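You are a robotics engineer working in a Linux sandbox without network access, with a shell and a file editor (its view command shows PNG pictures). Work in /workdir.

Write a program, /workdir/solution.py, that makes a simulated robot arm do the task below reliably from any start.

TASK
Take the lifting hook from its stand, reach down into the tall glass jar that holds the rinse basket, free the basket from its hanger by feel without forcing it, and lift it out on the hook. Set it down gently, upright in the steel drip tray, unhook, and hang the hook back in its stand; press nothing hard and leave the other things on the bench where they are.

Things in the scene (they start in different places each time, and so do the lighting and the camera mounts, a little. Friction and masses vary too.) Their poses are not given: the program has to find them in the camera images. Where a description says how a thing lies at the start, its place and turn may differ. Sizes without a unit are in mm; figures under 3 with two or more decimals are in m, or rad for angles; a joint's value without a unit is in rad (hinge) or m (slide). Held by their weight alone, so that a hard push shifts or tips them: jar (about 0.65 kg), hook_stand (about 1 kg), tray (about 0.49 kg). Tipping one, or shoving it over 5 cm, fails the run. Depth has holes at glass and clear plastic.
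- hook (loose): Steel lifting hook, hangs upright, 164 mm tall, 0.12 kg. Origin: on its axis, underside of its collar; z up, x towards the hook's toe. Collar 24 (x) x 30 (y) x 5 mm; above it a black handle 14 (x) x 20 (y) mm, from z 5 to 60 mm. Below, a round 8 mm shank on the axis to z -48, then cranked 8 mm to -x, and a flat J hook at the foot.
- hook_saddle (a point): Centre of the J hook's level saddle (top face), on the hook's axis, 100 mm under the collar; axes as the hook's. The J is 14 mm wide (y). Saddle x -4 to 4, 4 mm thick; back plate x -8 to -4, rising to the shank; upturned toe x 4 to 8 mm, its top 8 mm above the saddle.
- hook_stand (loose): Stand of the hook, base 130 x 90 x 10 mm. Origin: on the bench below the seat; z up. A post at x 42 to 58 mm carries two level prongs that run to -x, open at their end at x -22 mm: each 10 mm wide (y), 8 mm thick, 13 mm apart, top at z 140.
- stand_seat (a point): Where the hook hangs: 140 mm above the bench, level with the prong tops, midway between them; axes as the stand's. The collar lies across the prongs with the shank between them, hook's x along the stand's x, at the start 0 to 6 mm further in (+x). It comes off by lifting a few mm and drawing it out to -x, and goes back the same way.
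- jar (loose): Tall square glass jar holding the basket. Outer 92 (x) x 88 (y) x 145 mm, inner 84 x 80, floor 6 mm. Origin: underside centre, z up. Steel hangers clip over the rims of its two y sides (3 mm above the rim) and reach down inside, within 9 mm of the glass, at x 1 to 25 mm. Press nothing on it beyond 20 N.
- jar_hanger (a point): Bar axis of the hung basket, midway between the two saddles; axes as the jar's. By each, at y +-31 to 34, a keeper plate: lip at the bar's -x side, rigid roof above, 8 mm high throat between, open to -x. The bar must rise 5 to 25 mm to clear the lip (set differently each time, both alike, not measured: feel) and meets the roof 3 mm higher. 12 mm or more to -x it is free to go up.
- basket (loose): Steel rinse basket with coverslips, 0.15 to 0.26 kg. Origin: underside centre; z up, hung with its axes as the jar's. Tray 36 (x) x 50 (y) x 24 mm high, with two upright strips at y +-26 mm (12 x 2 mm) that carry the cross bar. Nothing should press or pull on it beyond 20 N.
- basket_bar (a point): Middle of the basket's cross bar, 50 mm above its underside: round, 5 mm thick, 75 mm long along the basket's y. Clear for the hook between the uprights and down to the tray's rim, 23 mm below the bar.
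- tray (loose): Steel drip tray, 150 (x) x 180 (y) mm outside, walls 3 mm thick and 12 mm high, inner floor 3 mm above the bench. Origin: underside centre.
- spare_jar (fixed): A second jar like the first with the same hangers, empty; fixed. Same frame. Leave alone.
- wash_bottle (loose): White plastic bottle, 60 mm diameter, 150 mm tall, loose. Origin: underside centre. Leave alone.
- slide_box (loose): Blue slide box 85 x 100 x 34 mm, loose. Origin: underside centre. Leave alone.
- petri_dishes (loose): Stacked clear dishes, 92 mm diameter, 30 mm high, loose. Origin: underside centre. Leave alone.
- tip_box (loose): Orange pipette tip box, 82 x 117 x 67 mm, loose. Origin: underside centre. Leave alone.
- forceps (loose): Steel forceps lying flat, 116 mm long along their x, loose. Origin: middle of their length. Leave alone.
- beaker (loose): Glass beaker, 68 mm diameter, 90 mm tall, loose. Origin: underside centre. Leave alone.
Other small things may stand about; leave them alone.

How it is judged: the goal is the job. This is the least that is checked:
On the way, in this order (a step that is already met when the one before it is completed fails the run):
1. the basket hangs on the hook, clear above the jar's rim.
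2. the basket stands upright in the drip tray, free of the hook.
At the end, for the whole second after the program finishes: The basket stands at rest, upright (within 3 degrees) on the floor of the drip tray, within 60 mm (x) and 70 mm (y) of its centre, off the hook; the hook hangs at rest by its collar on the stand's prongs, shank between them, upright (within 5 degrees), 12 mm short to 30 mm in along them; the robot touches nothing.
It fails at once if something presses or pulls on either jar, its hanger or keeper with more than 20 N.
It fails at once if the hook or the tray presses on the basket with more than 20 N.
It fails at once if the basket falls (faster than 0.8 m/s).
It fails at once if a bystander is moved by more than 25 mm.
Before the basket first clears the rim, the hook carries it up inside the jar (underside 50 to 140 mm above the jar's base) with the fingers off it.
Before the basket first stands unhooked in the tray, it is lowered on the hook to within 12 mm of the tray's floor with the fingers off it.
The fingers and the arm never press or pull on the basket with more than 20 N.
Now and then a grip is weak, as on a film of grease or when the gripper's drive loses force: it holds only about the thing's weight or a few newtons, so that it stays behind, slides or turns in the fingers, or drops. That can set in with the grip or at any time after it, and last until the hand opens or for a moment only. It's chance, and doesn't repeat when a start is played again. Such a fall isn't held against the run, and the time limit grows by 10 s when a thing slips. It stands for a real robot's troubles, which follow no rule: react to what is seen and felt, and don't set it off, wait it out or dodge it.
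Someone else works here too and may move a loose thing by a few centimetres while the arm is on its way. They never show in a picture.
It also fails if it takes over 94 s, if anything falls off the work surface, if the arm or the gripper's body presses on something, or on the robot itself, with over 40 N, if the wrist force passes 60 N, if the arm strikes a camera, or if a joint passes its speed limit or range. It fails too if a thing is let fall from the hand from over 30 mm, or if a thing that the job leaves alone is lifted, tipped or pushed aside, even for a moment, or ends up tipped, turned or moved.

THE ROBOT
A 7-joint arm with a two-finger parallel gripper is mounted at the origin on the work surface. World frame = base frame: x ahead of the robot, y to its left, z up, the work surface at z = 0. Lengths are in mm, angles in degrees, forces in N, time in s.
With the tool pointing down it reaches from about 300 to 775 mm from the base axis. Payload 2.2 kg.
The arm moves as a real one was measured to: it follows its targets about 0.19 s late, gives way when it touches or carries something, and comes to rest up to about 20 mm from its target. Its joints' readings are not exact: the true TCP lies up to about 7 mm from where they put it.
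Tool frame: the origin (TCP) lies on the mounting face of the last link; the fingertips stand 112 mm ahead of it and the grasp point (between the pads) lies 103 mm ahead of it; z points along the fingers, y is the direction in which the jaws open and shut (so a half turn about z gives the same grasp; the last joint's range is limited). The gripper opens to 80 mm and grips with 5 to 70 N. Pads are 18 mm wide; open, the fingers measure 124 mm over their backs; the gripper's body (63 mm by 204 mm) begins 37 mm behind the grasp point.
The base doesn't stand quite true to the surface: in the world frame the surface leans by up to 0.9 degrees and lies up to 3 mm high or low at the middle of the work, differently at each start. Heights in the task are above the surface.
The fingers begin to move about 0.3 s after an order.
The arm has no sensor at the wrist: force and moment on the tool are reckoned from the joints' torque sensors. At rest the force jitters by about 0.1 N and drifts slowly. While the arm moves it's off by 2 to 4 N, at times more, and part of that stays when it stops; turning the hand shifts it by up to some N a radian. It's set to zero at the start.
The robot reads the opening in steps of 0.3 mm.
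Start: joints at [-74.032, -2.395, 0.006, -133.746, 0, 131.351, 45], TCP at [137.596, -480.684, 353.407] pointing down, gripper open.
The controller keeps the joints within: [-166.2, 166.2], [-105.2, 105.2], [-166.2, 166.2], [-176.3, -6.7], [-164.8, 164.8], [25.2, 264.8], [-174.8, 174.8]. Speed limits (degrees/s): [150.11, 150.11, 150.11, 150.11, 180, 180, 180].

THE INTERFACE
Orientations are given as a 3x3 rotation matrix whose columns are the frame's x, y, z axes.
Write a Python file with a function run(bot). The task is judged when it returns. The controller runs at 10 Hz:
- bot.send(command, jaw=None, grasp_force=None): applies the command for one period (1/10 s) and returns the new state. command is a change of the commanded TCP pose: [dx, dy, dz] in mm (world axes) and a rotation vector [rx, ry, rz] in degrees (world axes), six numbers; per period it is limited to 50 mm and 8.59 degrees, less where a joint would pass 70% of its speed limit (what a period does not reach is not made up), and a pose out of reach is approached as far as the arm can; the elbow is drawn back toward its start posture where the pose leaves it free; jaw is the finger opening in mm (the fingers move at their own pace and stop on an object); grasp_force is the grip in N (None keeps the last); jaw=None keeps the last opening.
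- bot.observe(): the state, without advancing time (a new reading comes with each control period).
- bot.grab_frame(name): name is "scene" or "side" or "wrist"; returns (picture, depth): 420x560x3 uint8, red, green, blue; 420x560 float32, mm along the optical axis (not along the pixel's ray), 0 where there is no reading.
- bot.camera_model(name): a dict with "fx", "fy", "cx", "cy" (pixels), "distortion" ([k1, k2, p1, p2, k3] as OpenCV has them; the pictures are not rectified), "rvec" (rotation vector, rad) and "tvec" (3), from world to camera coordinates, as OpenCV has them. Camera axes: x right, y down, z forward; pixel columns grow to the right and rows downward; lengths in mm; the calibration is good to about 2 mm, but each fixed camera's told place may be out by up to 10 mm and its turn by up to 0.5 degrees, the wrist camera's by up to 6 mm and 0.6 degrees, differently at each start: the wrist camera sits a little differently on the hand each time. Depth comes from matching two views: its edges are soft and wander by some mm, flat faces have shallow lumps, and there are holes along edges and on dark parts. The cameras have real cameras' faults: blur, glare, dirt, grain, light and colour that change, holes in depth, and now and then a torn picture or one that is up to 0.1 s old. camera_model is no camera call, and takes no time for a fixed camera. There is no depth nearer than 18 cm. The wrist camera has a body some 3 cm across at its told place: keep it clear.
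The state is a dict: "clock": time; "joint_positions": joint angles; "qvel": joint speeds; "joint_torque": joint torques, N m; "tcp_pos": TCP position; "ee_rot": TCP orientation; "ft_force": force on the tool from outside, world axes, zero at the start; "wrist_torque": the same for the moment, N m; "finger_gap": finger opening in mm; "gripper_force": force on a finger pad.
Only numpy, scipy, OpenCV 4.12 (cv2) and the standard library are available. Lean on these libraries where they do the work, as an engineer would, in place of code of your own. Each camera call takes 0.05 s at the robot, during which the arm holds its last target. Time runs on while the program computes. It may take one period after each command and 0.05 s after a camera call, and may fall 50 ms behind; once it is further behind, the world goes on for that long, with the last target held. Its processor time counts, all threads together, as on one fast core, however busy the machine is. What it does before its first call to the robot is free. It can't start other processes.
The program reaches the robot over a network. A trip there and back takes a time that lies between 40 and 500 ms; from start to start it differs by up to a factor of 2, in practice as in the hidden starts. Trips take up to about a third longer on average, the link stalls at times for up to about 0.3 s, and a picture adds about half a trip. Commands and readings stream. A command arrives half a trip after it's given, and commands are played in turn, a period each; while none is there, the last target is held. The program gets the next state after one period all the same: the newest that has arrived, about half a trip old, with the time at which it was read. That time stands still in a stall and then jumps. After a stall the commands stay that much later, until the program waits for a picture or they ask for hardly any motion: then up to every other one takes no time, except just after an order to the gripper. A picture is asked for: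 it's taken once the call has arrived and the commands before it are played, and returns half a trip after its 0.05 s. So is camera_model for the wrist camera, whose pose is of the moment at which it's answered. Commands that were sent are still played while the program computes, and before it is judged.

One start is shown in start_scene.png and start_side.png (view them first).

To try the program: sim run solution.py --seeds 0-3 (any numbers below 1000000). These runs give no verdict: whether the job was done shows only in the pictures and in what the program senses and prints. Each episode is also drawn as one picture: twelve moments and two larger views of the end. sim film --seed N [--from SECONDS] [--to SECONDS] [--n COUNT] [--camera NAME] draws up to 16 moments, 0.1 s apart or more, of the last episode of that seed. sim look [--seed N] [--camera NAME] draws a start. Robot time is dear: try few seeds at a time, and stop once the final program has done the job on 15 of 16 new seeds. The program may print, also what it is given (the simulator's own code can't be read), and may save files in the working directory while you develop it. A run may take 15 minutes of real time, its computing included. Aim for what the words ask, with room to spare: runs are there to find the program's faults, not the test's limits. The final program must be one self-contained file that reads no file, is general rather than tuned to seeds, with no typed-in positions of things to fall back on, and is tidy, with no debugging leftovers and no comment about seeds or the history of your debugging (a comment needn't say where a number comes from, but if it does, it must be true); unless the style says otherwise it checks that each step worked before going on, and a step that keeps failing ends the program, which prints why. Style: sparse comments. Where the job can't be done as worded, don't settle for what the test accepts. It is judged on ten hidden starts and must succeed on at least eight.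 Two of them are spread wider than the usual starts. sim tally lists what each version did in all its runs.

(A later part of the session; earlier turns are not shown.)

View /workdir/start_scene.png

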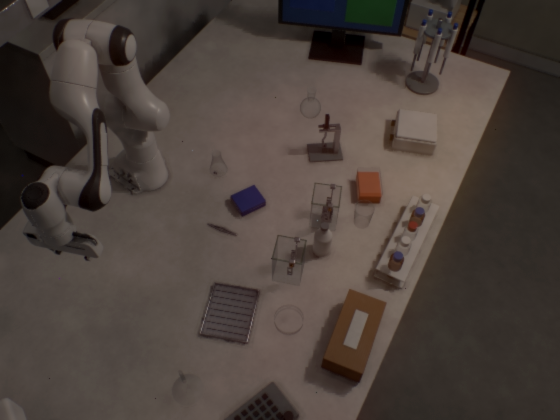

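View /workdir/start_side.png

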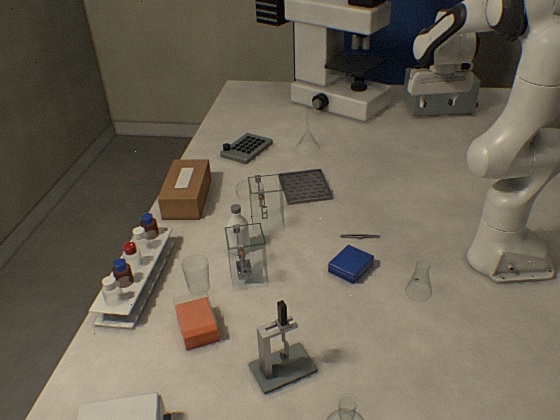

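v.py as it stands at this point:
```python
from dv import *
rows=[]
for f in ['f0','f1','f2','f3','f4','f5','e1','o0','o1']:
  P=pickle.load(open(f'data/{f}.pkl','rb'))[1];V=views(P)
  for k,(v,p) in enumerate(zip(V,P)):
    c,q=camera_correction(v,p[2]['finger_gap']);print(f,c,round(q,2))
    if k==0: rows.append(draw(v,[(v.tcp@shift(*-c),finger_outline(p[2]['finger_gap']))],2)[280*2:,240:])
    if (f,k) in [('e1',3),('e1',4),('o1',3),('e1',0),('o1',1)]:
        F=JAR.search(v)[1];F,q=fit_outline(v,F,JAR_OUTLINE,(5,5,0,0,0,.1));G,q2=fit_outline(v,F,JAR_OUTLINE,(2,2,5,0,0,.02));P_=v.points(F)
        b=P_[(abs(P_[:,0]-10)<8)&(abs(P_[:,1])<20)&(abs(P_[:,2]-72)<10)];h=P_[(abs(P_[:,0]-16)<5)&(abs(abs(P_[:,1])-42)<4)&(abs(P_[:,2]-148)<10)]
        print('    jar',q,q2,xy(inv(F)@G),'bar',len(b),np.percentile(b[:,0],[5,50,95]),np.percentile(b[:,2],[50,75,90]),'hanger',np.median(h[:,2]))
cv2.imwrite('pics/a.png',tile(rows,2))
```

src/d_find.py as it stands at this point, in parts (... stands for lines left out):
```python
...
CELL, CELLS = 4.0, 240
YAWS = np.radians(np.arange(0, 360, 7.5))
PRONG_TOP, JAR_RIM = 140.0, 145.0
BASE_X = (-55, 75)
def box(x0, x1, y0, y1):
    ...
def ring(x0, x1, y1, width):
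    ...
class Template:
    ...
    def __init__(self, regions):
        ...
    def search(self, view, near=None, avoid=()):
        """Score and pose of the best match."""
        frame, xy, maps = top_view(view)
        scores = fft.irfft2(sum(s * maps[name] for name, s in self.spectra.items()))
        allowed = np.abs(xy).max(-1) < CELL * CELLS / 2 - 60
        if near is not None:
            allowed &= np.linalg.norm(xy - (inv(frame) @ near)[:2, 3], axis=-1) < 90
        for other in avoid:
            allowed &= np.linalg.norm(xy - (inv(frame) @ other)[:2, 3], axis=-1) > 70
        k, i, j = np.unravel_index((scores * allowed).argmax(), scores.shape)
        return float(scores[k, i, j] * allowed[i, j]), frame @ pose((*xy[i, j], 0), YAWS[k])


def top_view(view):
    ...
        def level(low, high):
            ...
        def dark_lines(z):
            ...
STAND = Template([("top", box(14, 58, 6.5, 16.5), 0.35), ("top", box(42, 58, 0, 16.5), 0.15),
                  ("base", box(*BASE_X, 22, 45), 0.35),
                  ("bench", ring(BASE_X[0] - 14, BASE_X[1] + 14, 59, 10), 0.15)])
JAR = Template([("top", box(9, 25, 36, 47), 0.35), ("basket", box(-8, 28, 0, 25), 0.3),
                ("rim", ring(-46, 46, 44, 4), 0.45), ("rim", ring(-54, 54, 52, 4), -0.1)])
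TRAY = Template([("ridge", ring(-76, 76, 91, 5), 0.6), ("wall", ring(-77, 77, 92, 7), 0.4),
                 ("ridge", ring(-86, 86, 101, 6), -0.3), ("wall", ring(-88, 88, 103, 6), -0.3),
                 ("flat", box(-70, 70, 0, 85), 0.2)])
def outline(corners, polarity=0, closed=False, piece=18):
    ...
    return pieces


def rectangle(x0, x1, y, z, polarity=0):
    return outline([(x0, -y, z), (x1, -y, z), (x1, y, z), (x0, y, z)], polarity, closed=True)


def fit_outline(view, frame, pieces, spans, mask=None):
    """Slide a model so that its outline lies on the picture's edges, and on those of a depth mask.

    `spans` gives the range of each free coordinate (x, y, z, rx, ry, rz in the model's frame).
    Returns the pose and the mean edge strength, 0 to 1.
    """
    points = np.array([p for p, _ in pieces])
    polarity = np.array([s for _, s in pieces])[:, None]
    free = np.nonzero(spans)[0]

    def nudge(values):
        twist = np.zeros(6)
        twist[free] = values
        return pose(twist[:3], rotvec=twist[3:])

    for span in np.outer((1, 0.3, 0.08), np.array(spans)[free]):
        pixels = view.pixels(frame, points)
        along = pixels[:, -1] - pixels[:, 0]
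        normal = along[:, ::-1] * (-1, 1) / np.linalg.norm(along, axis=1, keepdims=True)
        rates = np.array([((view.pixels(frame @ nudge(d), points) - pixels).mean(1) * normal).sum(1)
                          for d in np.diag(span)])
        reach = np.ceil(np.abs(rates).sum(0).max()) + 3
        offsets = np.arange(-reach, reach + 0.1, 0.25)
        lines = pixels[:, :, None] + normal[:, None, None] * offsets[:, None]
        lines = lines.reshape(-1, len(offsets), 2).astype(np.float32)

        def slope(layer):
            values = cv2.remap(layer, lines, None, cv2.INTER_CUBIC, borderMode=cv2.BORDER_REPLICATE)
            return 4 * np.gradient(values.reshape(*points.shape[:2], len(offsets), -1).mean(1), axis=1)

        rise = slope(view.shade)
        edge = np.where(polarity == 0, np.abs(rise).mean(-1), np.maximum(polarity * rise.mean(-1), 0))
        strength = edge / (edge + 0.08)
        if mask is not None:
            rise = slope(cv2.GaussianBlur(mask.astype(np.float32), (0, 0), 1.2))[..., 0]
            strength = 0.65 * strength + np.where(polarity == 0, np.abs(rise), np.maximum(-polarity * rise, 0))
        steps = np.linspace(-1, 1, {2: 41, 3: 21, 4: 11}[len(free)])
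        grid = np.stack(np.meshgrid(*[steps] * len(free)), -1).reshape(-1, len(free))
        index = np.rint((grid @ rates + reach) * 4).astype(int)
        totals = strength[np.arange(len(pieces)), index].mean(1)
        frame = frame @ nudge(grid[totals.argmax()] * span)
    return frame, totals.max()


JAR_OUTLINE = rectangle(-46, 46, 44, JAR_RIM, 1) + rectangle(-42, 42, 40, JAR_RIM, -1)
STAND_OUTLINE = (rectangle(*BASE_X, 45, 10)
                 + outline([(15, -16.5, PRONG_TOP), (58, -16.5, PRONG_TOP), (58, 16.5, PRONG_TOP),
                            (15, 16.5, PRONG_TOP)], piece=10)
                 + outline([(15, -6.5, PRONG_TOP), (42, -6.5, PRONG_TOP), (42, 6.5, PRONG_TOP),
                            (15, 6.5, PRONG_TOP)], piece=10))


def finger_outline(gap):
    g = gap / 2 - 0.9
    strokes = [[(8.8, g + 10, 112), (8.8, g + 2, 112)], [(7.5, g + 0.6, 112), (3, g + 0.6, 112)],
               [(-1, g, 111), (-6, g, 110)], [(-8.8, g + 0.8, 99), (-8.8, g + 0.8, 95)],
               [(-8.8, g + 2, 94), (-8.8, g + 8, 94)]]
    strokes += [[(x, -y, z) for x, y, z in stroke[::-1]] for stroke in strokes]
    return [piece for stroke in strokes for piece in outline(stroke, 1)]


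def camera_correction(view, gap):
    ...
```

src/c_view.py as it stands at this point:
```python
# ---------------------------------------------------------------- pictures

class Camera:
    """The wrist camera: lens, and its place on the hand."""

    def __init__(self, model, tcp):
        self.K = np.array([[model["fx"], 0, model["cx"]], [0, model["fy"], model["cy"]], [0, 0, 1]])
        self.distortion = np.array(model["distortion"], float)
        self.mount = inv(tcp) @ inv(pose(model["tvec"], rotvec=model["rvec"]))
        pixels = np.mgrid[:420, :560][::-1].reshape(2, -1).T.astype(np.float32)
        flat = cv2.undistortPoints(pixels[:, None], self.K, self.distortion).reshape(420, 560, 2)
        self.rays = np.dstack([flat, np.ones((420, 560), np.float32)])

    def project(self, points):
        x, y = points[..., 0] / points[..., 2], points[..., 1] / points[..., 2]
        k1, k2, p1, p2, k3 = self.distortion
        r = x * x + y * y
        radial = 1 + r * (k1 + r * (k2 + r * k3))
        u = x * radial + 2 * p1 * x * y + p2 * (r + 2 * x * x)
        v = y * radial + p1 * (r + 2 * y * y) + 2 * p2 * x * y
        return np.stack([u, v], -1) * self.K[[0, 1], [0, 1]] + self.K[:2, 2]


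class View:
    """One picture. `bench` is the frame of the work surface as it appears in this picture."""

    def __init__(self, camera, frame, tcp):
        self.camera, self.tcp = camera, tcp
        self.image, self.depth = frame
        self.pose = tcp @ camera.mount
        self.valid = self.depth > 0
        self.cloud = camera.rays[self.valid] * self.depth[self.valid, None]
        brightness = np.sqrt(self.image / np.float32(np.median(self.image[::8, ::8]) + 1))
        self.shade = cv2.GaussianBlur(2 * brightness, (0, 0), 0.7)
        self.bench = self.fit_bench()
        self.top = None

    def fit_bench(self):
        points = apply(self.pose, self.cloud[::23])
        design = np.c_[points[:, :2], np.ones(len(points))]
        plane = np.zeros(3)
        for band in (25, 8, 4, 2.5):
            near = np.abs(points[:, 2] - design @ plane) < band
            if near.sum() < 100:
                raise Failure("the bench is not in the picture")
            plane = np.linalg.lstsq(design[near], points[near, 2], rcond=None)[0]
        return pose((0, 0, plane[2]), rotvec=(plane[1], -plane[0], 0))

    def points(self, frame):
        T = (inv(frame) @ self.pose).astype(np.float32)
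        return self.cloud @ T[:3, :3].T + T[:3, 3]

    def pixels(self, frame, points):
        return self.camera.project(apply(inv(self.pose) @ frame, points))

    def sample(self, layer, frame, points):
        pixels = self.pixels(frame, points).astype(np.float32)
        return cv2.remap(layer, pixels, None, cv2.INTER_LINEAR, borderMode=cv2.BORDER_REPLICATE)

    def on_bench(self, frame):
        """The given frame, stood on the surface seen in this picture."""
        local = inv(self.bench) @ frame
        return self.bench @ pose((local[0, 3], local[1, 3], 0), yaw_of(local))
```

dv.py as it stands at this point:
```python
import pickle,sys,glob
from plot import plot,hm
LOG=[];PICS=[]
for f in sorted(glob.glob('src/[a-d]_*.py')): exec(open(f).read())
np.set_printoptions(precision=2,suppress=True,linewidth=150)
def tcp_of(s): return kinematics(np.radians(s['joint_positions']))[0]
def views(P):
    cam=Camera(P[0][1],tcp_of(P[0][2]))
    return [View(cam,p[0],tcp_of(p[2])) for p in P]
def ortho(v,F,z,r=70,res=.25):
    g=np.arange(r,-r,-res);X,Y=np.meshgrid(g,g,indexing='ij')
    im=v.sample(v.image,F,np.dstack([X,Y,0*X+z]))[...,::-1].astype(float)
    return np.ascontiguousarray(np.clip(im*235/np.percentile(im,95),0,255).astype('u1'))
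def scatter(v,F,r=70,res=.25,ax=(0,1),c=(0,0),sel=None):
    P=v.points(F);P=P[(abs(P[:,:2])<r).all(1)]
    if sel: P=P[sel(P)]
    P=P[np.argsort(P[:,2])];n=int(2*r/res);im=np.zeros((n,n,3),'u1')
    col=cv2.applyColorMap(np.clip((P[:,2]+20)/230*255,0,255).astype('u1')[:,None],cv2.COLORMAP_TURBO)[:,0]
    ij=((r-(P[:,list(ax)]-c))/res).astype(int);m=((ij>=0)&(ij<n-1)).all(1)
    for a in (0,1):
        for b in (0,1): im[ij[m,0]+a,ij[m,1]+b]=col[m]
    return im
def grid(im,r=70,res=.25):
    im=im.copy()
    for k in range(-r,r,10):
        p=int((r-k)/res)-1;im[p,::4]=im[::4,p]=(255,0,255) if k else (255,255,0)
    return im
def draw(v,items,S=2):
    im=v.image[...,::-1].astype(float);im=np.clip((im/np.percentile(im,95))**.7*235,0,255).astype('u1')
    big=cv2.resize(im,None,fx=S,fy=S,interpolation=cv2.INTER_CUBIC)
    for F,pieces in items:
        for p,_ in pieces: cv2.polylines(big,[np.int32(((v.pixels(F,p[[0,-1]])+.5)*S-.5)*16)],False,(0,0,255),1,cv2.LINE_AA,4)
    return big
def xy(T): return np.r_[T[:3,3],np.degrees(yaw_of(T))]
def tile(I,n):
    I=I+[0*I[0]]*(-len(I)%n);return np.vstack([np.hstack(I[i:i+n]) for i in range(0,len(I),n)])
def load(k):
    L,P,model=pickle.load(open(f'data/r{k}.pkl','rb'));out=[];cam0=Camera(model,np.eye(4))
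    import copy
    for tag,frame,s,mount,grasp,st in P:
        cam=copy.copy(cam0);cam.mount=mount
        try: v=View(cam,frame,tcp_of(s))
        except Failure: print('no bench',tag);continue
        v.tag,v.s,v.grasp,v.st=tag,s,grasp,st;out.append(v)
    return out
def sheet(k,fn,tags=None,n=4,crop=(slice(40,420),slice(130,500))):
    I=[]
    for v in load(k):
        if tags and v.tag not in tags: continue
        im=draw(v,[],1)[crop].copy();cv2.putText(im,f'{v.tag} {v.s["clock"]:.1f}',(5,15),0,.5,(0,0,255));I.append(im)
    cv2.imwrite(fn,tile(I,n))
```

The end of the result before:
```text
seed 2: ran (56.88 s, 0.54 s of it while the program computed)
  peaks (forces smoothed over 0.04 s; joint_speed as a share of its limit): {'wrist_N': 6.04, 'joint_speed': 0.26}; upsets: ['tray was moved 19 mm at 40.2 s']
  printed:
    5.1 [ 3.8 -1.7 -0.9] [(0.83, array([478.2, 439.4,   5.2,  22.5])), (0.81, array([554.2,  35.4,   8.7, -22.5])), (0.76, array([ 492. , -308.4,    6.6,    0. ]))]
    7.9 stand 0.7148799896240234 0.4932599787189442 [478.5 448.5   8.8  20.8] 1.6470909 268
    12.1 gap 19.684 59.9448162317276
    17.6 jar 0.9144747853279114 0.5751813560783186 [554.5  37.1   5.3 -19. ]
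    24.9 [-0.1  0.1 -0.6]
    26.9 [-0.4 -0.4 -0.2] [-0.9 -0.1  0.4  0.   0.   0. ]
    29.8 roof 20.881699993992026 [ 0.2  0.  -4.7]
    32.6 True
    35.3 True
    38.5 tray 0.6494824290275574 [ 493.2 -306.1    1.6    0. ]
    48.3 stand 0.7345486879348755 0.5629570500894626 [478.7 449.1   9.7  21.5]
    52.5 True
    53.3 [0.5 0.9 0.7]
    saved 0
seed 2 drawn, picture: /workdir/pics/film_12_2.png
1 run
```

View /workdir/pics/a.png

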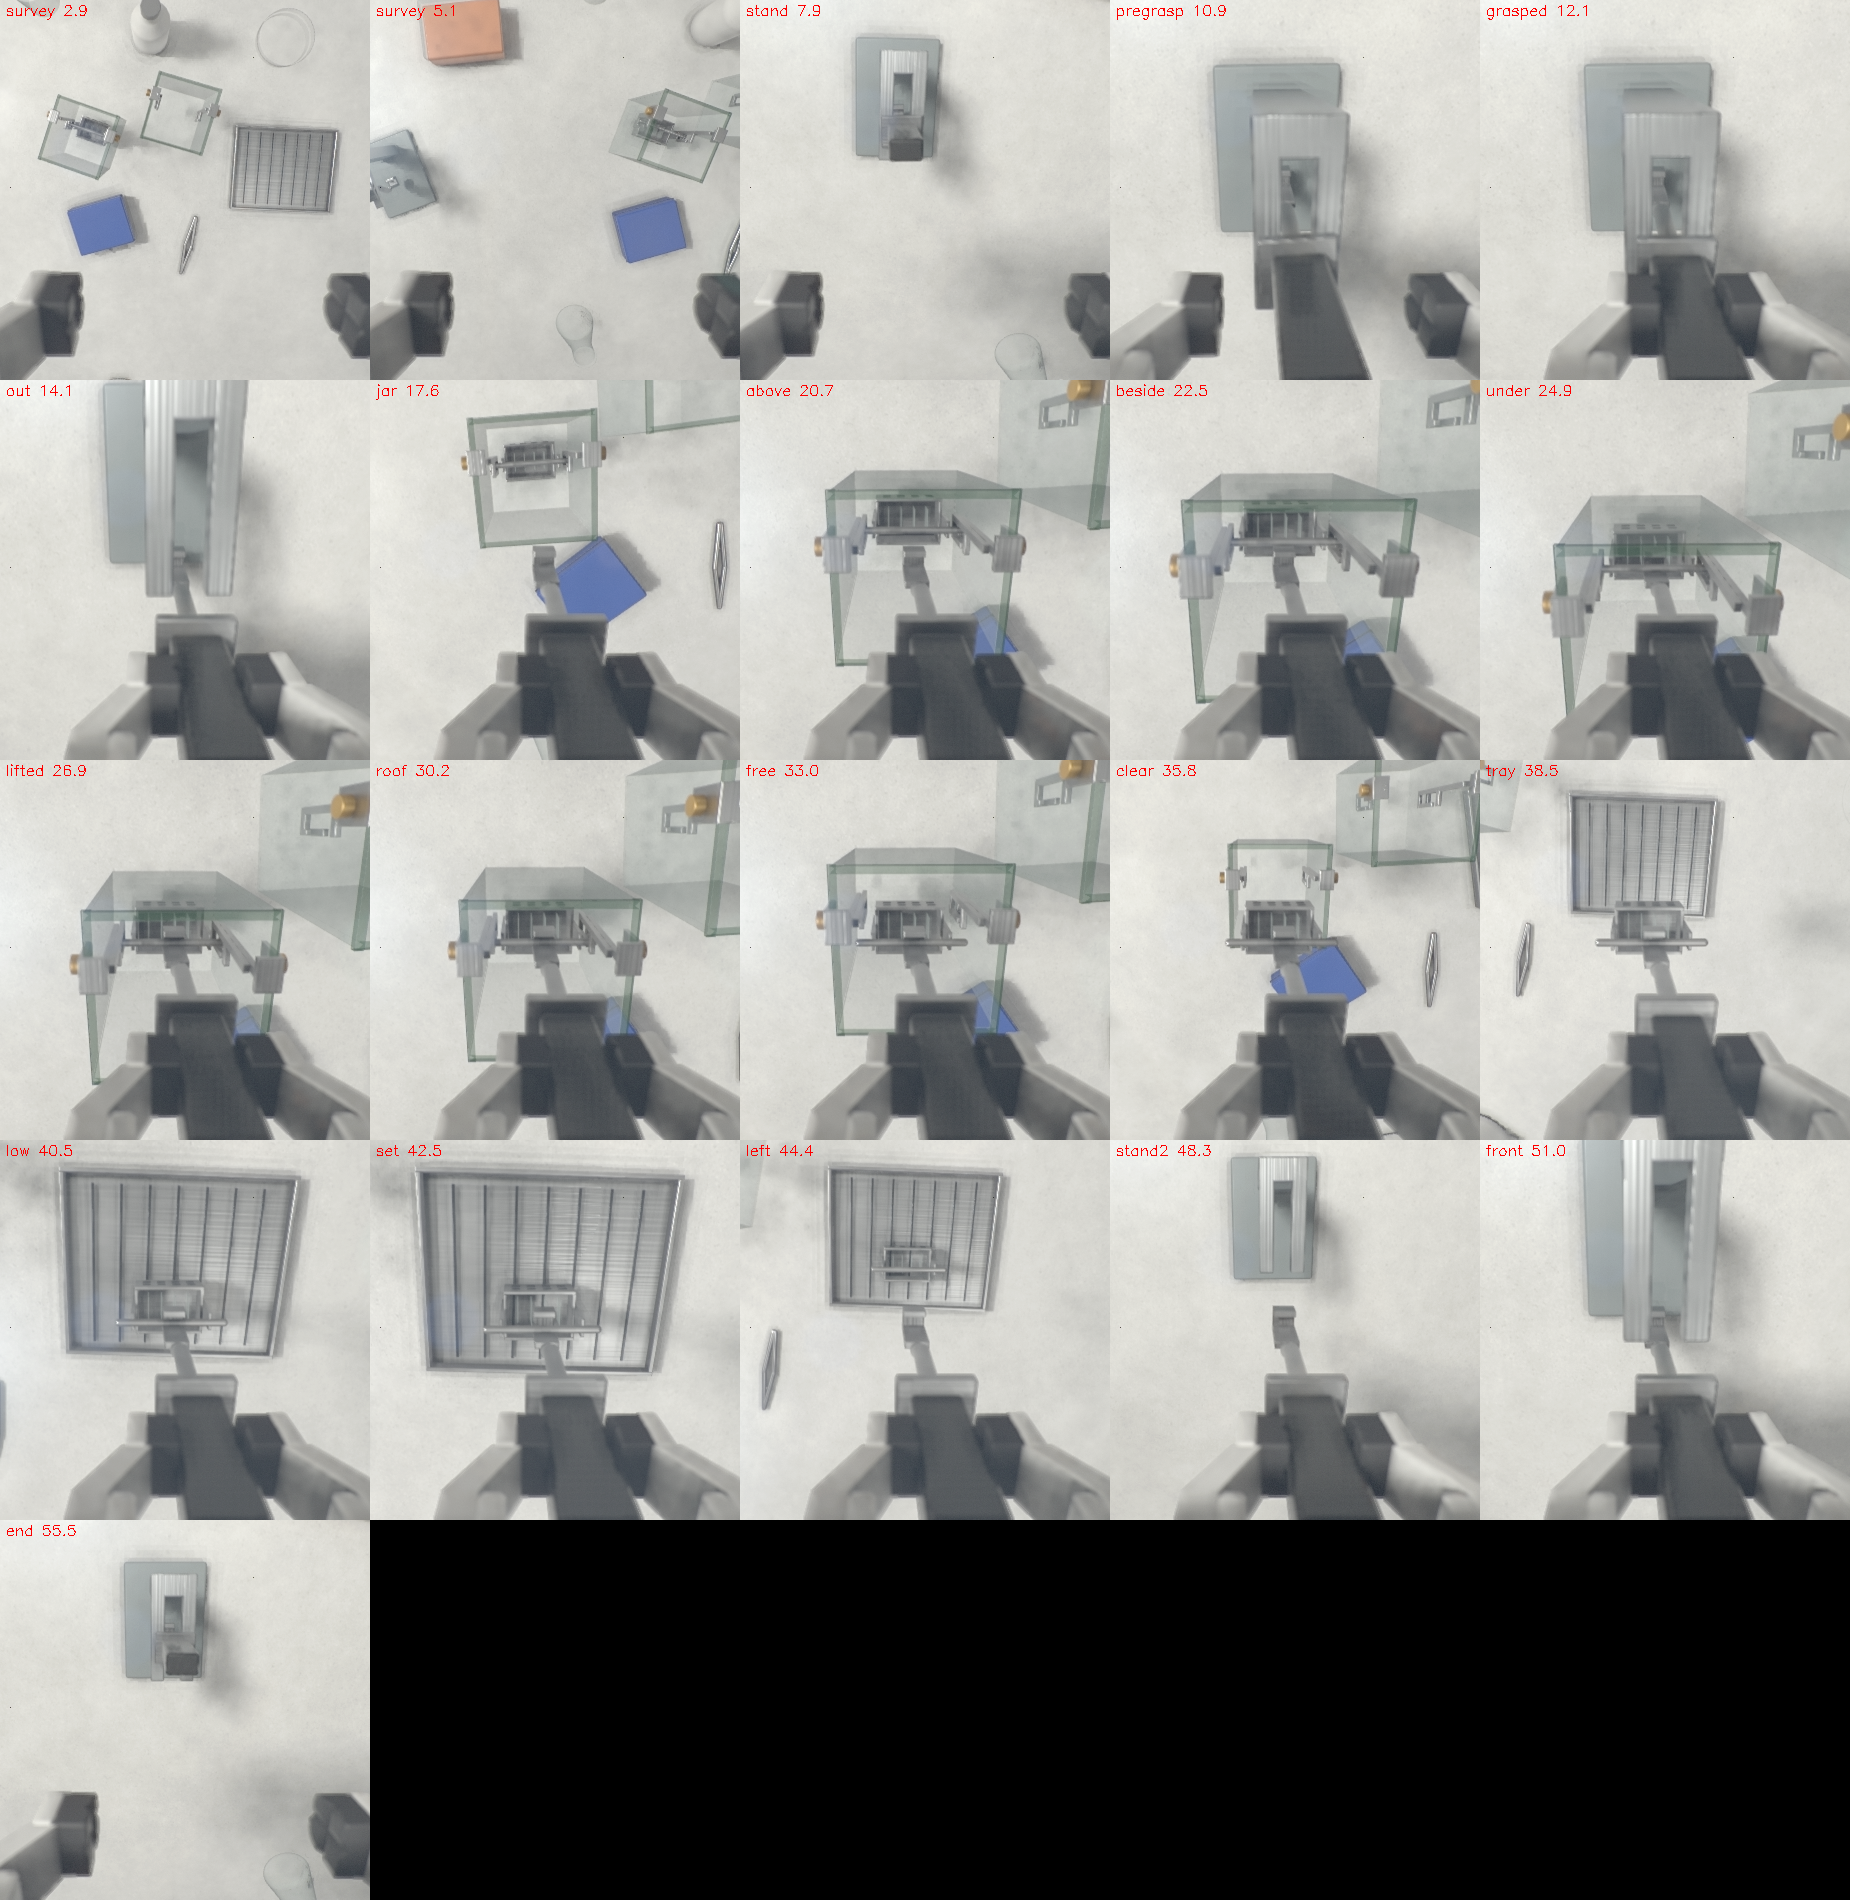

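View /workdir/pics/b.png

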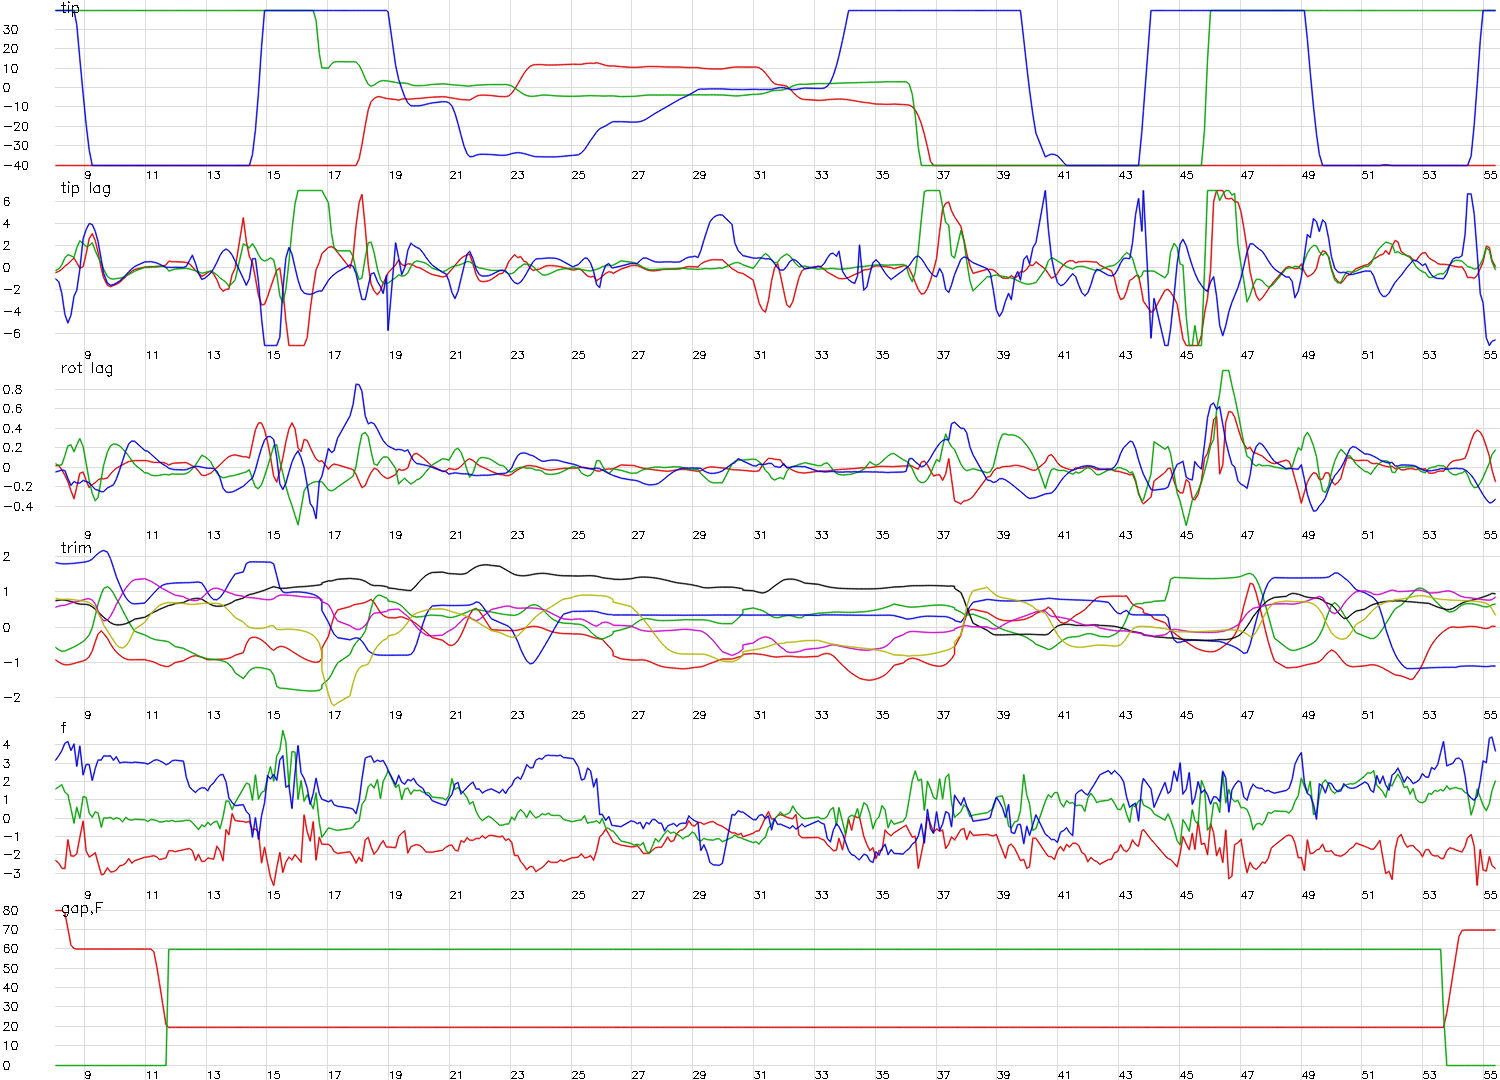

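```bash
cd /workdir; cat >> src/d_find.py <<'E'
HOOK_OUTLINE = (outline([(2, -15, 5), (12, -15, 5)]) + outline([(2, 15, 5), (12, 15, 5)])
                + outline([(12, -15, 0), (12, 15, 0)], piece=10) + outline([(12, -15, 5), (12, 15, 5)], piece=15)
                + outline([(7, -10, 5), (7, 10, 5)], piece=10)
                + outline([(7, 10, 5), (7, 10, 20)]) + outline([(7, -10, 5), (7, -10, 20)])
                + outline([(0, 4, -25), (0, 4, -48)]) + outline([(0, -4, -25), (0, -4, -48)])
                + outline([(-4, 7, -70), (-4, 7, -100), (8, 7, -100)], piece=30)
                + outline([(-4, -7, -70), (-4, -7, -100), (8, -7, -100)], piece=30)
                + outline([(8, -7, -104), (8, 7, -104)], piece=7) + outline([(8, -7, -92), (8, 7, -92)], piece=7))


E
cat > v.py <<'E'
from dv import *
V=load(0);I=[];S=[]
for v in V:
    H=v.tcp@inv(v.grasp)
    if v.tag in('jar','above','beside','under','lifted','roof','free','clear'):
        J=V[7].st['jar'];F,q=fit_outline(v,J,JAR_OUTLINE,(5,5,0,0,0,.1));G,q2=fit_outline(v,F,JAR_OUTLINE,(2,2,4,0,0,.02));P=v.points(J)
        b=P[(abs(P[:,0]-10)<5)&(abs(abs(P[:,1])-16)<6)&(abs(P[:,2]-72)<10)]
        print(v.tag,xy(inv(J)@F),round(q,2),xy(inv(J)@G),round(q2,2),len(b),np.median(b,0) if len(b) else '',JAR.search(v,J)[0],xy(inv(J)@v.on_bench(J)))
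    if v.tag in('pregrasp','grasped','out','front','end'):
        J=v.st['stand'];F,q=fit_outline(v,J,STAND_OUTLINE,(5,5,0,0,0,.1));print(v.tag,xy(inv(J)@F),round(q,2),STAND.search(v,J)[0])
    if v.tag in('low','set','left'):
        s,T=TRAY.search(v,v.st['tray']);print(v.tag,s,xy(T))
    if v.tag in('jar','beside','clear','stand2'):
        I.append(draw(v,[(H,HOOK_OUTLINE)],4)[170*4:340*4,260*4:400*4])
        S.append(grid(scatter(v,H@shift(z=-100),ax=(2,0),sel=lambda P:abs(P[:,1])<25)))
cv2.imwrite('pics/a.png',np.vstack([np.hstack(I),np.hstack(S)]))
E
python3 v.py
```

View /workdir/pics/a.png

```text
pregrasp [-2.    3.28  0.    0.53] 0.37 0.1829543262720108
grasped [-2.3   3.07  0.    0.54] 0.35 0.1840670108795166
out [-5.11  3.05  0.    0.52] 0.38 0.11089079082012177
jar [-0.11  0.07 -0.    0.26] 0.57 [0.13 0.16 2.1  0.13] 0.61 113 [  9.8  -10.22  72.81] 0.9144747853279114 [ 0.  0. -0.  0.]
above [-1.15  2.39  0.    0.32] 0.44 [-1.12  2.39  0.13  0.31] 0.44 209 [  8.28 -10.65  72.04] 0.3944404125213623 [-0.    0.   -1.06  0.  ]
beside [-1.69  3.   -0.    0.53] 0.38 [-1.75  3.03 -0.5   0.49] 0.4 269 [  7.95 -11.89  71.58] 0.39677825570106506 [-0.    0.   -1.56  0.  ]
under [-0.8   2.7   0.    0.48] 0.33 [-0.97  2.7  -0.48  0.44] 0.34 269 [  8.36 -10.45  71.6 ] 0.28701943159103394 [-0.    0.   -1.54  0.  ]
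lifted [-0.81  2.42  0.    0.34] 0.37 [-0.9   2.42 -0.16  0.39] 0.37 199 [ 6.8  10.15 76.62] 0.28365597128868103 [-0.    0.   -1.56  0.  ]
roof [-0.07  1.96  0.    0.49] 0.4 [-0.22  1.96  0.13  0.42] 0.4 30 [  9.48 -21.32  65.07] 0.245919331908226 [ 0.    0.   -1.58 -0.  ]
free [-1.31  2.28  0.    0.21] 0.46 [-1.16  2.3   0.29  0.45] 0.47 76 [  5.66 -10.6   65.27] 0.328517884016037 [-0.   0.  -1.2  0. ]
clear [ 1.27 -1.93 -0.    0.17] 0.48 [ 1.48 -1.57  3.78 -0.11] 0.52 0  0.5796922445297241 [ 0.   -0.   -0.11  0.  ]
low 0.7471434473991394 [ 509.58 -309.21   -4.5     0.  ]
set 0.7524132132530212 [ 512.31 -310.24    0.75    0.  ]
left 0.7809265851974487 [ 508.06 -314.08    8.07    0.  ]
front [-2.78  3.33  0.    0.06] 0.35 0.10435884445905685
end [ 0.27 -1.2   0.   -0.14] 0.5 0.7109171748161316
<string>:57: RuntimeWarning: overflow encountered in cast
```

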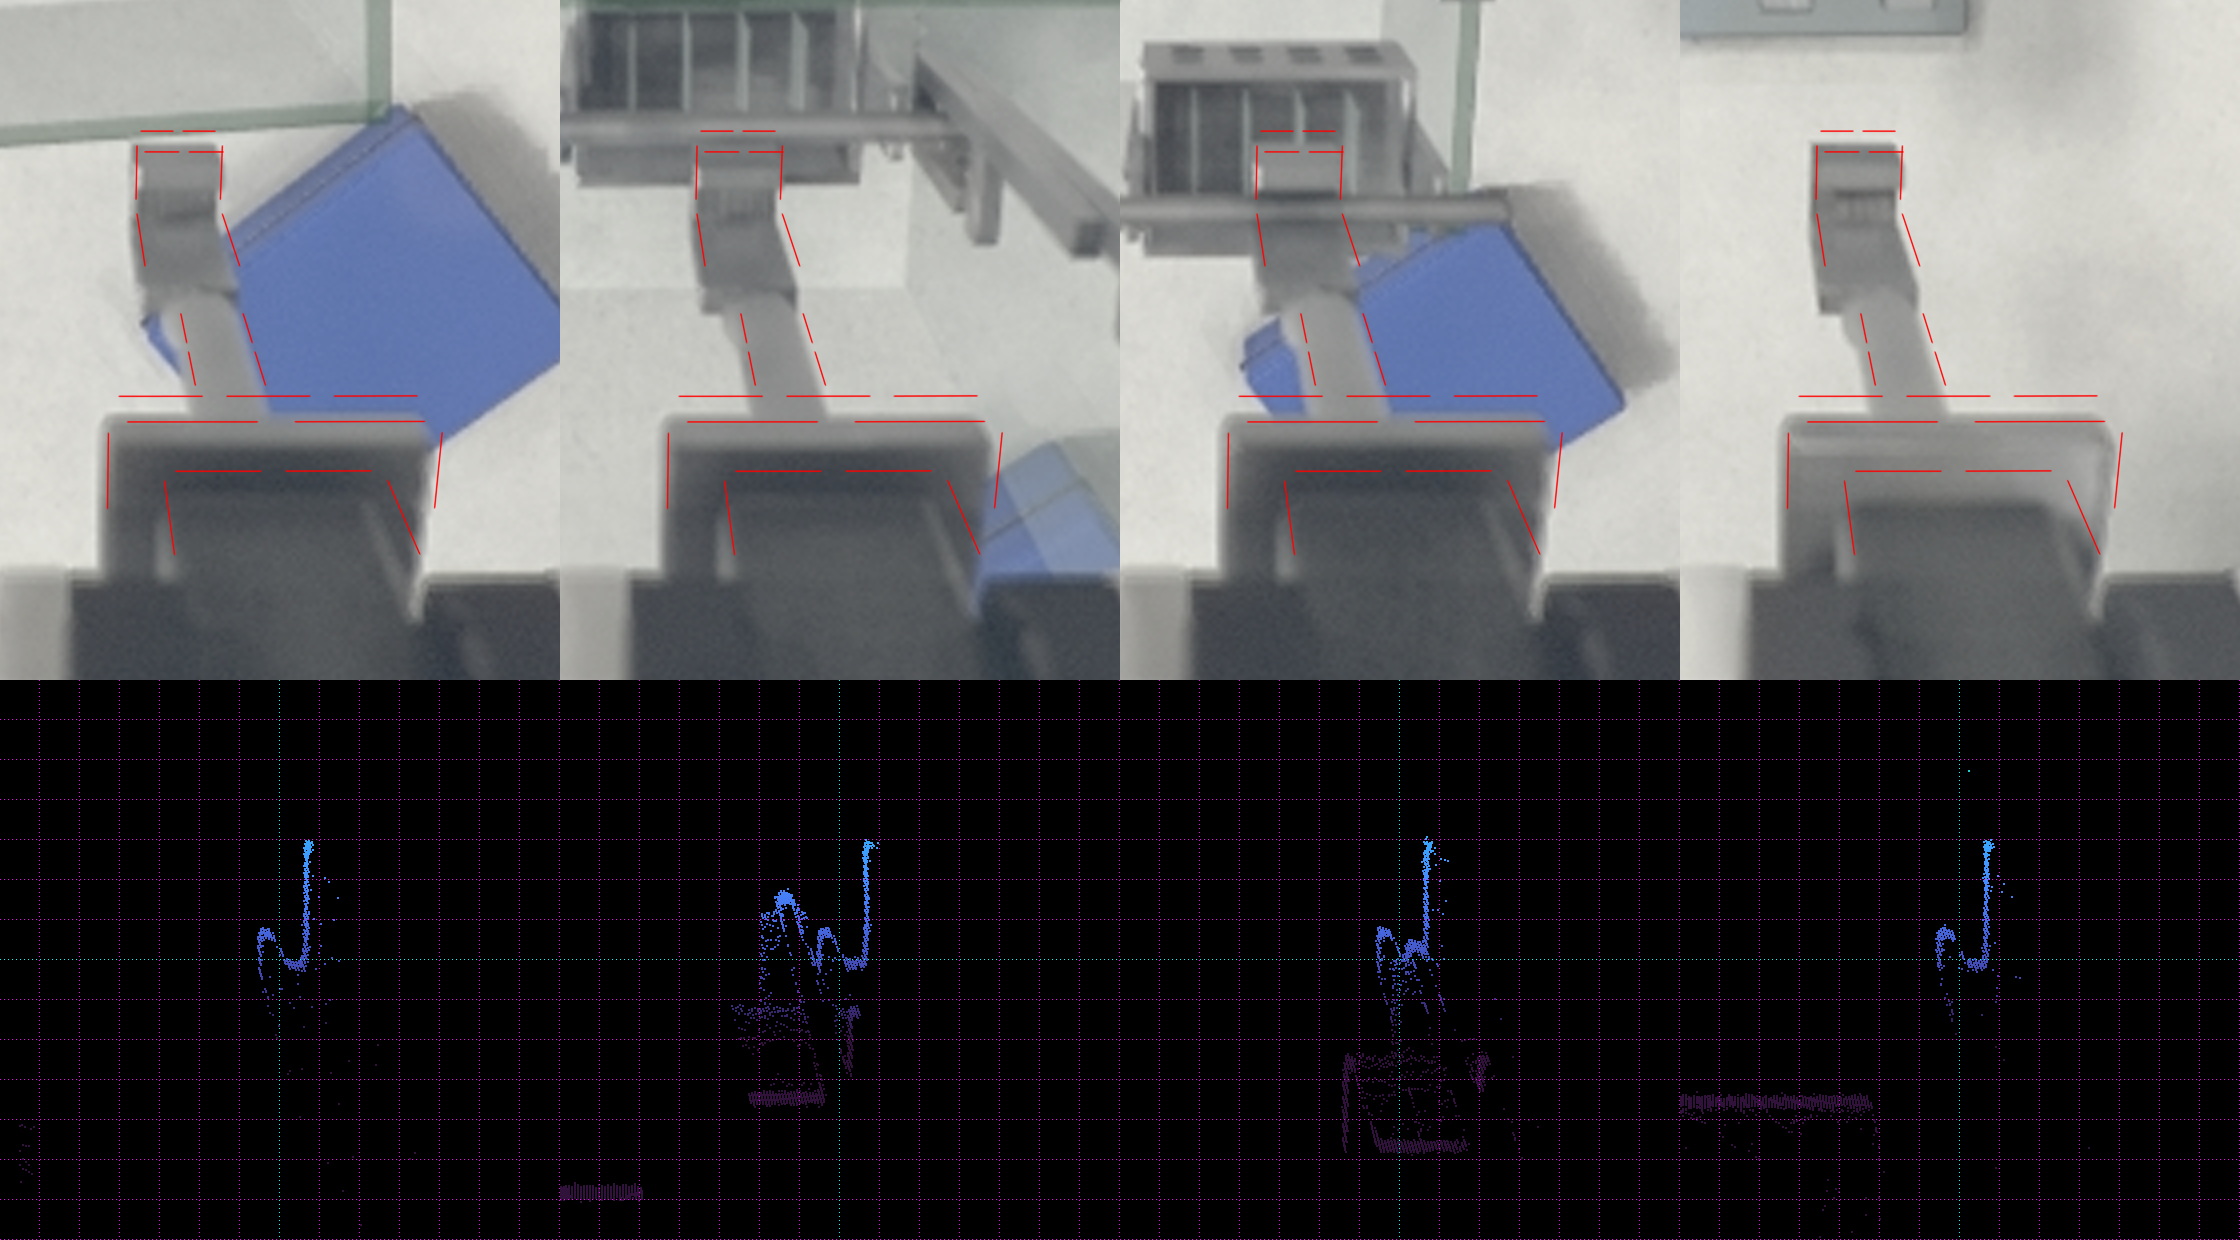

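```bash
cd /workdir; python3 - <<'E'
s=open('src/d_find.py').read()
s=s[:s.index("HOOK_OUTLINE")]
s=s.replace('''        if near is not None:
            allowed &= np.linalg.norm(xy - (inv(frame) @ near)[:2, 3], axis=-1) < 90
''','''        if near is not None:
            allowed &= np.linalg.norm(xy - (inv(frame) @ near)[:2, 3], axis=-1) < 80
            scores[np.cos(YAWS - yaw_of(near)) < 0.8] = 0
''')
a=s.index("STAND_OUTLINE =");b=s.index("def finger_outline")
s=s[:a]+'''PRONG_OUTLINE = [piece for x, y in ((58, 16.5), (42, 6.5)) for piece in outline(
    [(18, -y, PRONG_TOP), (x, -y, PRONG_TOP), (x, y, PRONG_TOP), (18, y, PRONG_TOP)], piece=10)]
STAND_OUTLINE = rectangle(*BASE_X, 45, 10) + PRONG_OUTLINE


def refind(view, template, pieces, last):
    """Exact pose of a thing that was last seen at `last` and may have been moved since."""
    score, guess = template.search(view, last)
    fits = [fit_outline(view, start, pieces, (5.5, 5.5, 0, 0, 0, turn))
            for start, turn in ((guess, 0.1), (view.on_bench(last), 0.04))]
    frame, quality = max(fits, key=lambda fit: fit[1])
    DBG('refind', round(score, 2), [(xy(inv(last) @ f), round(q, 2)) for f, q in fits])  # DEV
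    return frame, score, quality


'''+s[b:]
s+='''def find_handle(view, stand):
    """Place of the hanging hook along the prongs, from its handle's front face; None if absent."""
    x, y, z = view.points(stand).T
    handle = (np.abs(x - 12) < 35) & (np.abs(y) < 8) & (z > 152) & (z < 204)
    face = handle & (z < 192)
    if face.sum() > 30:
        return np.median(x[face]) - 7
    return np.median(x[handle]) if handle.sum() > 30 else None


def find_bar(view, frame, reach=(6, 8)):
    """x and z of the basket bar's axis in a frame that lies about on it; None if absent."""
    x, y, z = view.points(frame).T
    near = (np.abs(x) < reach[0]) & (np.abs(np.abs(y) - 16) < 7) & (np.abs(z - 2.5) < reach[1])
    if near.sum() < 25:
        return None
    crest = near & (np.abs(z - np.percentile(z[near], 75)) < 1.2)
    if crest.sum() < 15:
        return None
    return np.array([np.mean(x[crest]), np.mean(z[crest]) - 2.1])


FLIP = np.diag([1.0, -1, -1, 1])
GRASP_POINT, GRASP_HEIGHT, SADDLE = 103.0, 30.0, 100.0
J_PROFILE = np.array([(-4, z) for z in range(-97, -70, 2)] + [(x, -70.3) for x in (-4.5, -5, -5.5)]
                     + [(x, -92) for x in (5, 5.5, 6, 6.5, 7, 7.5)] + [(x, -100) for x in (-2, -1, 0)])


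def grasp_pose(slide=0.0, pitch=0.0, roll=0.0):
    """The TCP in the hook's frame."""
    return shift(z=GRASP_HEIGHT + slide) @ pose(rotvec=(-roll, -pitch, 0)) @ shift(z=GRASP_POINT) @ FLIP


def find_hook_in_hand(view):
    """Slide, pitch and roll of the hook between the pads, from the J's profile; None if unseen."""
    points = view.points(view.tcp @ shift(z=GRASP_POINT) @ FLIP)
    x, y, z = points[(np.abs(points[:, 1]) < 11) & (points[:, 2] > -190)].T
    middle = np.abs(y) < 6
    density = np.histogram2d(x[middle], z[middle], (320, 240), ((-80, 80), (-190, -70)))[0]
    density = cv2.GaussianBlur(density.astype(np.float32), (0, 0), 1.5)
    density /= density + 1
    best = np.zeros(2)
    for slides, pitches in ((np.arange(-14, 36), np.arange(-0.4, 0.4, 0.008)),
                            (np.arange(-1, 1, 0.1), np.arange(-0.008, 0.008, 0.001))):
        slide, pitch = (g.reshape(-1, 1) for g in np.meshgrid(slides + best[0], pitches + best[1]))
        px, pz = J_PROFILE[:, 0], J_PROFILE[:, 1] - GRASP_HEIGHT - slide
        rows = (px * np.cos(pitch) + pz * np.sin(pitch) + 80) * 2 - 0.5
        columns = (pz * np.cos(pitch) - px * np.sin(pitch) + 190) * 2 - 0.5
        scores = cv2.remap(density, np.float32(columns), np.float32(rows), cv2.INTER_LINEAR).mean(1)
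        best = np.r_[slide[scores.argmax()], pitch[scores.argmax()]]
    x, y, z = view.points(view.tcp @ inv(grasp_pose(*best))).T
    plate = (np.abs(x + 4) < 2) & (np.abs(y) < 11) & (np.abs(z + 80) < 10)
    SC.append((scores.max(), plate.sum(), np.percentile(y[plate], (3, 97)) if plate.any() else 0))  # DEV
    if scores.max() < 0.3 or plate.sum() < 30:
        return None
    left, right = np.percentile(y[plate], (3, 97))
    return (*best, (left + right) / 2 / (GRASP_HEIGHT + 80) if right - left > 11 else 0.0)


def collar_shift(before, after):
    """How many pixels the collar has moved against the fingers between two pictures."""
    hook = before.tcp @ inv(grasp_pose())
    corners = before.pixels(hook, [(12, 12, 0), (7, -10, 15)])
    (u0, v0), (u1, v1) = np.sort(corners, axis=0).astype(int)
    patch = before.shade[v0 - 3:v1, u0:u1]
    match = cv2.matchTemplate(after.shade[v0 - 18:v1 + 15, u0 - 3:u1 + 3], patch, cv2.TM_CCOEFF_NORMED)
    return abs(cv2.minMaxLoc(match)[3][1] - 15)


'''
s=s.replace('''        if mask is not None:
            rise = slope(cv2.GaussianBlur(mask.astype(np.float32), (0, 0), 1.2))[..., 0]
            strength = 0.65 * strength + np.where(polarity == 0, np.abs(rise), np.maximum(-polarity * rise, 0))
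''','').replace(", mask=None","").replace(", and on those of a depth mask","")
s=s.replace('''
        def slope(layer):
            values = cv2.remap(layer, lines, None, cv2.INTER_CUBIC, borderMode=cv2.BORDER_REPLICATE)
            return 4 * np.gradient(values.reshape(*points.shape[:2], len(offsets), -1).mean(1), axis=1)

        rise = slope(view.shade)
''','''        values = cv2.remap(view.shade, lines, None, cv2.INTER_CUBIC, borderMode=cv2.BORDER_REPLICATE)
        rise = 4 * np.gradient(values.reshape(*points.shape[:2], len(offsets), 3).mean(1), axis=1)
''').replace("steps = np.linspace(-1, 1, {2: 41, 3: 21, 4: 11}[len(free)])","steps = np.linspace(-1, 1, 21)")
open('src/d_find.py','w').write(s)
s=open('src/c_view.py').read()
s=s.replace("pixels = self.pixels(frame, points).astype(np.float32)","pixels = np.clip(self.pixels(frame, points), -1, 1000).astype(np.float32)")
open('src/c_view.py','w').write(s)
s=open('dv.py').read().replace("LOG=[];PICS=[]","LOG=[];PICS=[];SC=[];DBG=print");open('dv.py','w').write(s)
E
cat > v.py <<'E'
from dv import *
import time
V=load(0)
for v in V[2:]:
    t=time.time();h=find_hook_in_hand(v);print(v.tag,h and np.array(h)*[1,130,130],SC[-1],'%.3f'%(time.time()-t))
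    if h: print('   onhook',find_bar(v,v.tcp@inv(grasp_pose(*h))@shift(z=-97.5),(5,4)))
    if v.tag in('jar','above','beside','under'):
        J=V[7].st['jar'];F,s,q=refind(v,JAR,JAR_OUTLINE,J);print('   bar',find_bar(v,F@shift(10,0,71.5)))
        refind(v,JAR,JAR_OUTLINE,J@shift(20,0))
    if v.tag in('stand','pregrasp','front','stand2','end'):
        J=V[3].st['stand'];F,s,q=refind(v,STAND,STAND_OUTLINE,J);G,q=fit_outline(v,F,PRONG_OUTLINE,(2.5,2.5,0,0,0,0));print('   prong',xy(inv(F)@G),q,find_handle(v,G))
        refind(v,STAND,STAND_OUTLINE,J@shift(20,0))
print(collar_shift(V[4],V[5]),collar_shift(V[4],V[3]))
E
python3 v.py
```

```text
stand None (np.float32(0.17566481), np.int64(27), array([-0.36, 10.64])) 0.022
refind 0.71 [(array([ 0.08, -0.36,  0.  ,  0.46]), np.float64(0.49)), (array([ 0.12,  0.39,  0.  , -0.09]), np.float64(0.5))]
   prong [-0.18 -0.15  0.   -0.  ] 0.54318146746966 1.6979923
refind 0.71 [(array([-19.92,  -0.36,   0.  ,   0.46]), np.float64(0.49)), (array([-4.  , -0.21,  0.  ,  0.2 ]), np.float64(0.33))]
pregrasp None (np.float32(0.06778553), np.int64(0), 0) 0.006
refind 0.13 [(array([-2.33,  3.28, -0.97,  0.54]), np.float64(0.38)), (array([-2.37,  3.3 , -0.97,  0.6 ]), np.float64(0.38))]
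   prong [-0.11  0.04 -0.    0.  ] 0.37300361887263006 None
refind 0.13 [(array([-22.33,   3.28,  -0.97,   0.54]), np.float64(0.38)), (array([-5.67,  3.3 , -0.99,  0.76]), np.float64(0.25))]
grasped None (np.float32(0.06902451), np.int64(0), 0) 0.006
out None (np.float32(0.0), np.int64(0), 0) 0.006
jar [1.3  2.73 0.99] (np.float32(0.6077975), np.int64(282), array([-5.55,  7.23])) 0.008
   onhook None
refind 0.91 [(array([ 0.03,  0.04, -0.  ,  0.15]), np.float64(0.58)), (array([-0.08, -0.1 , -0.  ,  0.21]), np.float64(0.58))]
   bar [-0.18 -0.05]
refind 0.91 [(array([-19.97,   0.04,  -0.  ,   0.15]), np.float64(0.58)), (array([2.32, 0.15, 0.  , 0.28]), np.float64(0.27))]
above [1.2  2.73 0.72] (np.float32(0.6252069), np.int64(292), array([-6.  ,  7.21])) 0.006
   onhook None
refind 0.39 [(array([-1.51,  2.37, -1.06,  0.3 ]), np.float64(0.38)), (array([-1.53,  2.32, -1.06,  0.22]), np.float64(0.38))]
   bar [-0.43 -0.  ]
refind 0.39 [(array([-21.51,   2.37,  -1.06,   0.3 ]), np.float64(0.38)), (array([ 4.52,  2.54, -1.09,  0.19]), np.float64(0.23))]
beside [1.1  2.6  0.85] (np.float32(0.6223215), np.int64(286), array([-5.79,  7.23])) 0.009
   onhook None
refind 0.4 [(array([-2.26,  3.19, -1.55,  0.42]), np.float64(0.34)), (array([-2.25,  3.14, -1.55,  0.44]), np.float64(0.35))]
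   bar [-0.34 -0.13]
refind 0.4 [(array([-22.26,   3.19,  -1.55,   0.42]), np.float64(0.34)), (array([-1.7 ,  3.26, -1.59,  0.53]), np.float64(0.23))]
under [1.3  2.73 0.7 ] (np.float32(0.34205133), np.int64(281), array([-6.73,  7.91])) 0.006
   onhook None
refind 0.29 [(array([-1.43,  2.91, -1.53,  0.24]), np.float64(0.3)), (array([-1.48,  2.96, -1.53,  0.26]), np.float64(0.3))]
   bar [-0.54 -0.05]
refind 0.29 [(array([-21.43,   2.91,  -1.53,   0.24]), np.float64(0.3)), (array([-2.75,  2.96, -1.56,  0.31]), np.float64(0.22))]
lifted [1.1  2.47 0.9 ] (np.float32(0.55054617), np.int64(282), array([-5.62,  7.15])) 0.005
   onhook [-1.09  0.19]
roof [1.1  2.34 1.03] (np.float32(0.5417338), np.int64(285), array([-5.6 ,  7.34])) 0.005
   onhook [-1.12  0.09]
free [1.1  2.47 0.84] (np.float32(0.5423288), np.int64(274), array([-5.73,  7.15])) 0.005
   onhook [-1.12  0.02]
clear [1.1  2.47 0.99] (np.float32(0.53433853), np.int64(282), array([-5.61,  7.29])) 0.005
   onhook [-1.1   0.13]
tray [1.1  2.47 1.12] (np.float32(0.5391514), np.int64(292), array([-5.51,  7.41])) 0.010
   onhook [-0.93  0.08]
low [1.1  2.6  1.13] (np.float32(0.53483546), np.int64(285), array([-5.51,  7.42])) 0.007
   onhook [-0.85  0.14]
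set [1.1  2.86 0.98] (np.float32(0.48982063), np.int64(288), array([-6.26,  7.91])) 0.006
   onhook None
left [1.2  2.73 0.94] (np.float32(0.61216104), np.int64(282), array([-5.53,  7.13])) 0.005
   onhook None
stand2 [1.2  2.6  1.08] (np.float32(0.6133323), np.int64(288), array([-5.54,  7.37])) 0.006
   onhook None
refind 0.73 [(array([0.23, 0.61, 0.9 , 0.1 ]), np.float64(0.57)), (array([0.43, 0.56, 0.9 , 0.08]), np.float64(0.57))]
   prong [ 0.   -0.06  0.   -0.  ] 0.6146319120662782 None
refind 0.73 [(array([-19.77,   0.61,   0.9 ,   0.1 ]), np.float64(0.57)), (array([-3.73,  0.39,  0.9 , -0.09]), np.float64(0.33))]
front None (np.float32(0.09336866), np.int64(40), array([-5.48,  6.36])) 0.006
refind 0.07 [(array([12.66, 33.69, -0.16, -0.7 ]), np.float64(0.11)), (array([-2.45,  3.64, -0.25,  1.14]), np.float64(0.39))]
   prong [ 0.06  0.03  0.   -0.  ] 0.5473454476847867 None
refind 0.07 [(array([-7.34, 33.69, -0.16, -0.7 ]), np.float64(0.11)), (array([-6.78,  4.02, -0.27,  0.7 ]), np.float64(0.29))]
end None (np.float32(0.21704465), np.int64(33), array([-9.08,  5.71])) 0.006
refind 0.71 [(array([ 0.72, -1.18,  0.47,  1.07]), np.float64(0.52)), (array([ 0.62, -0.97,  0.47,  0.88]), np.float64(0.52))]
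   prong [-0.18  0.12 -0.   -0.  ] 0.5459673990388866 5.2870407
refind 0.71 [(array([-19.28,  -1.18,   0.47,   1.07]), np.float64(0.52)), (array([-3.51, -0.97,  0.47,  0.5 ]), np.float64(0.34))]
0 0
```

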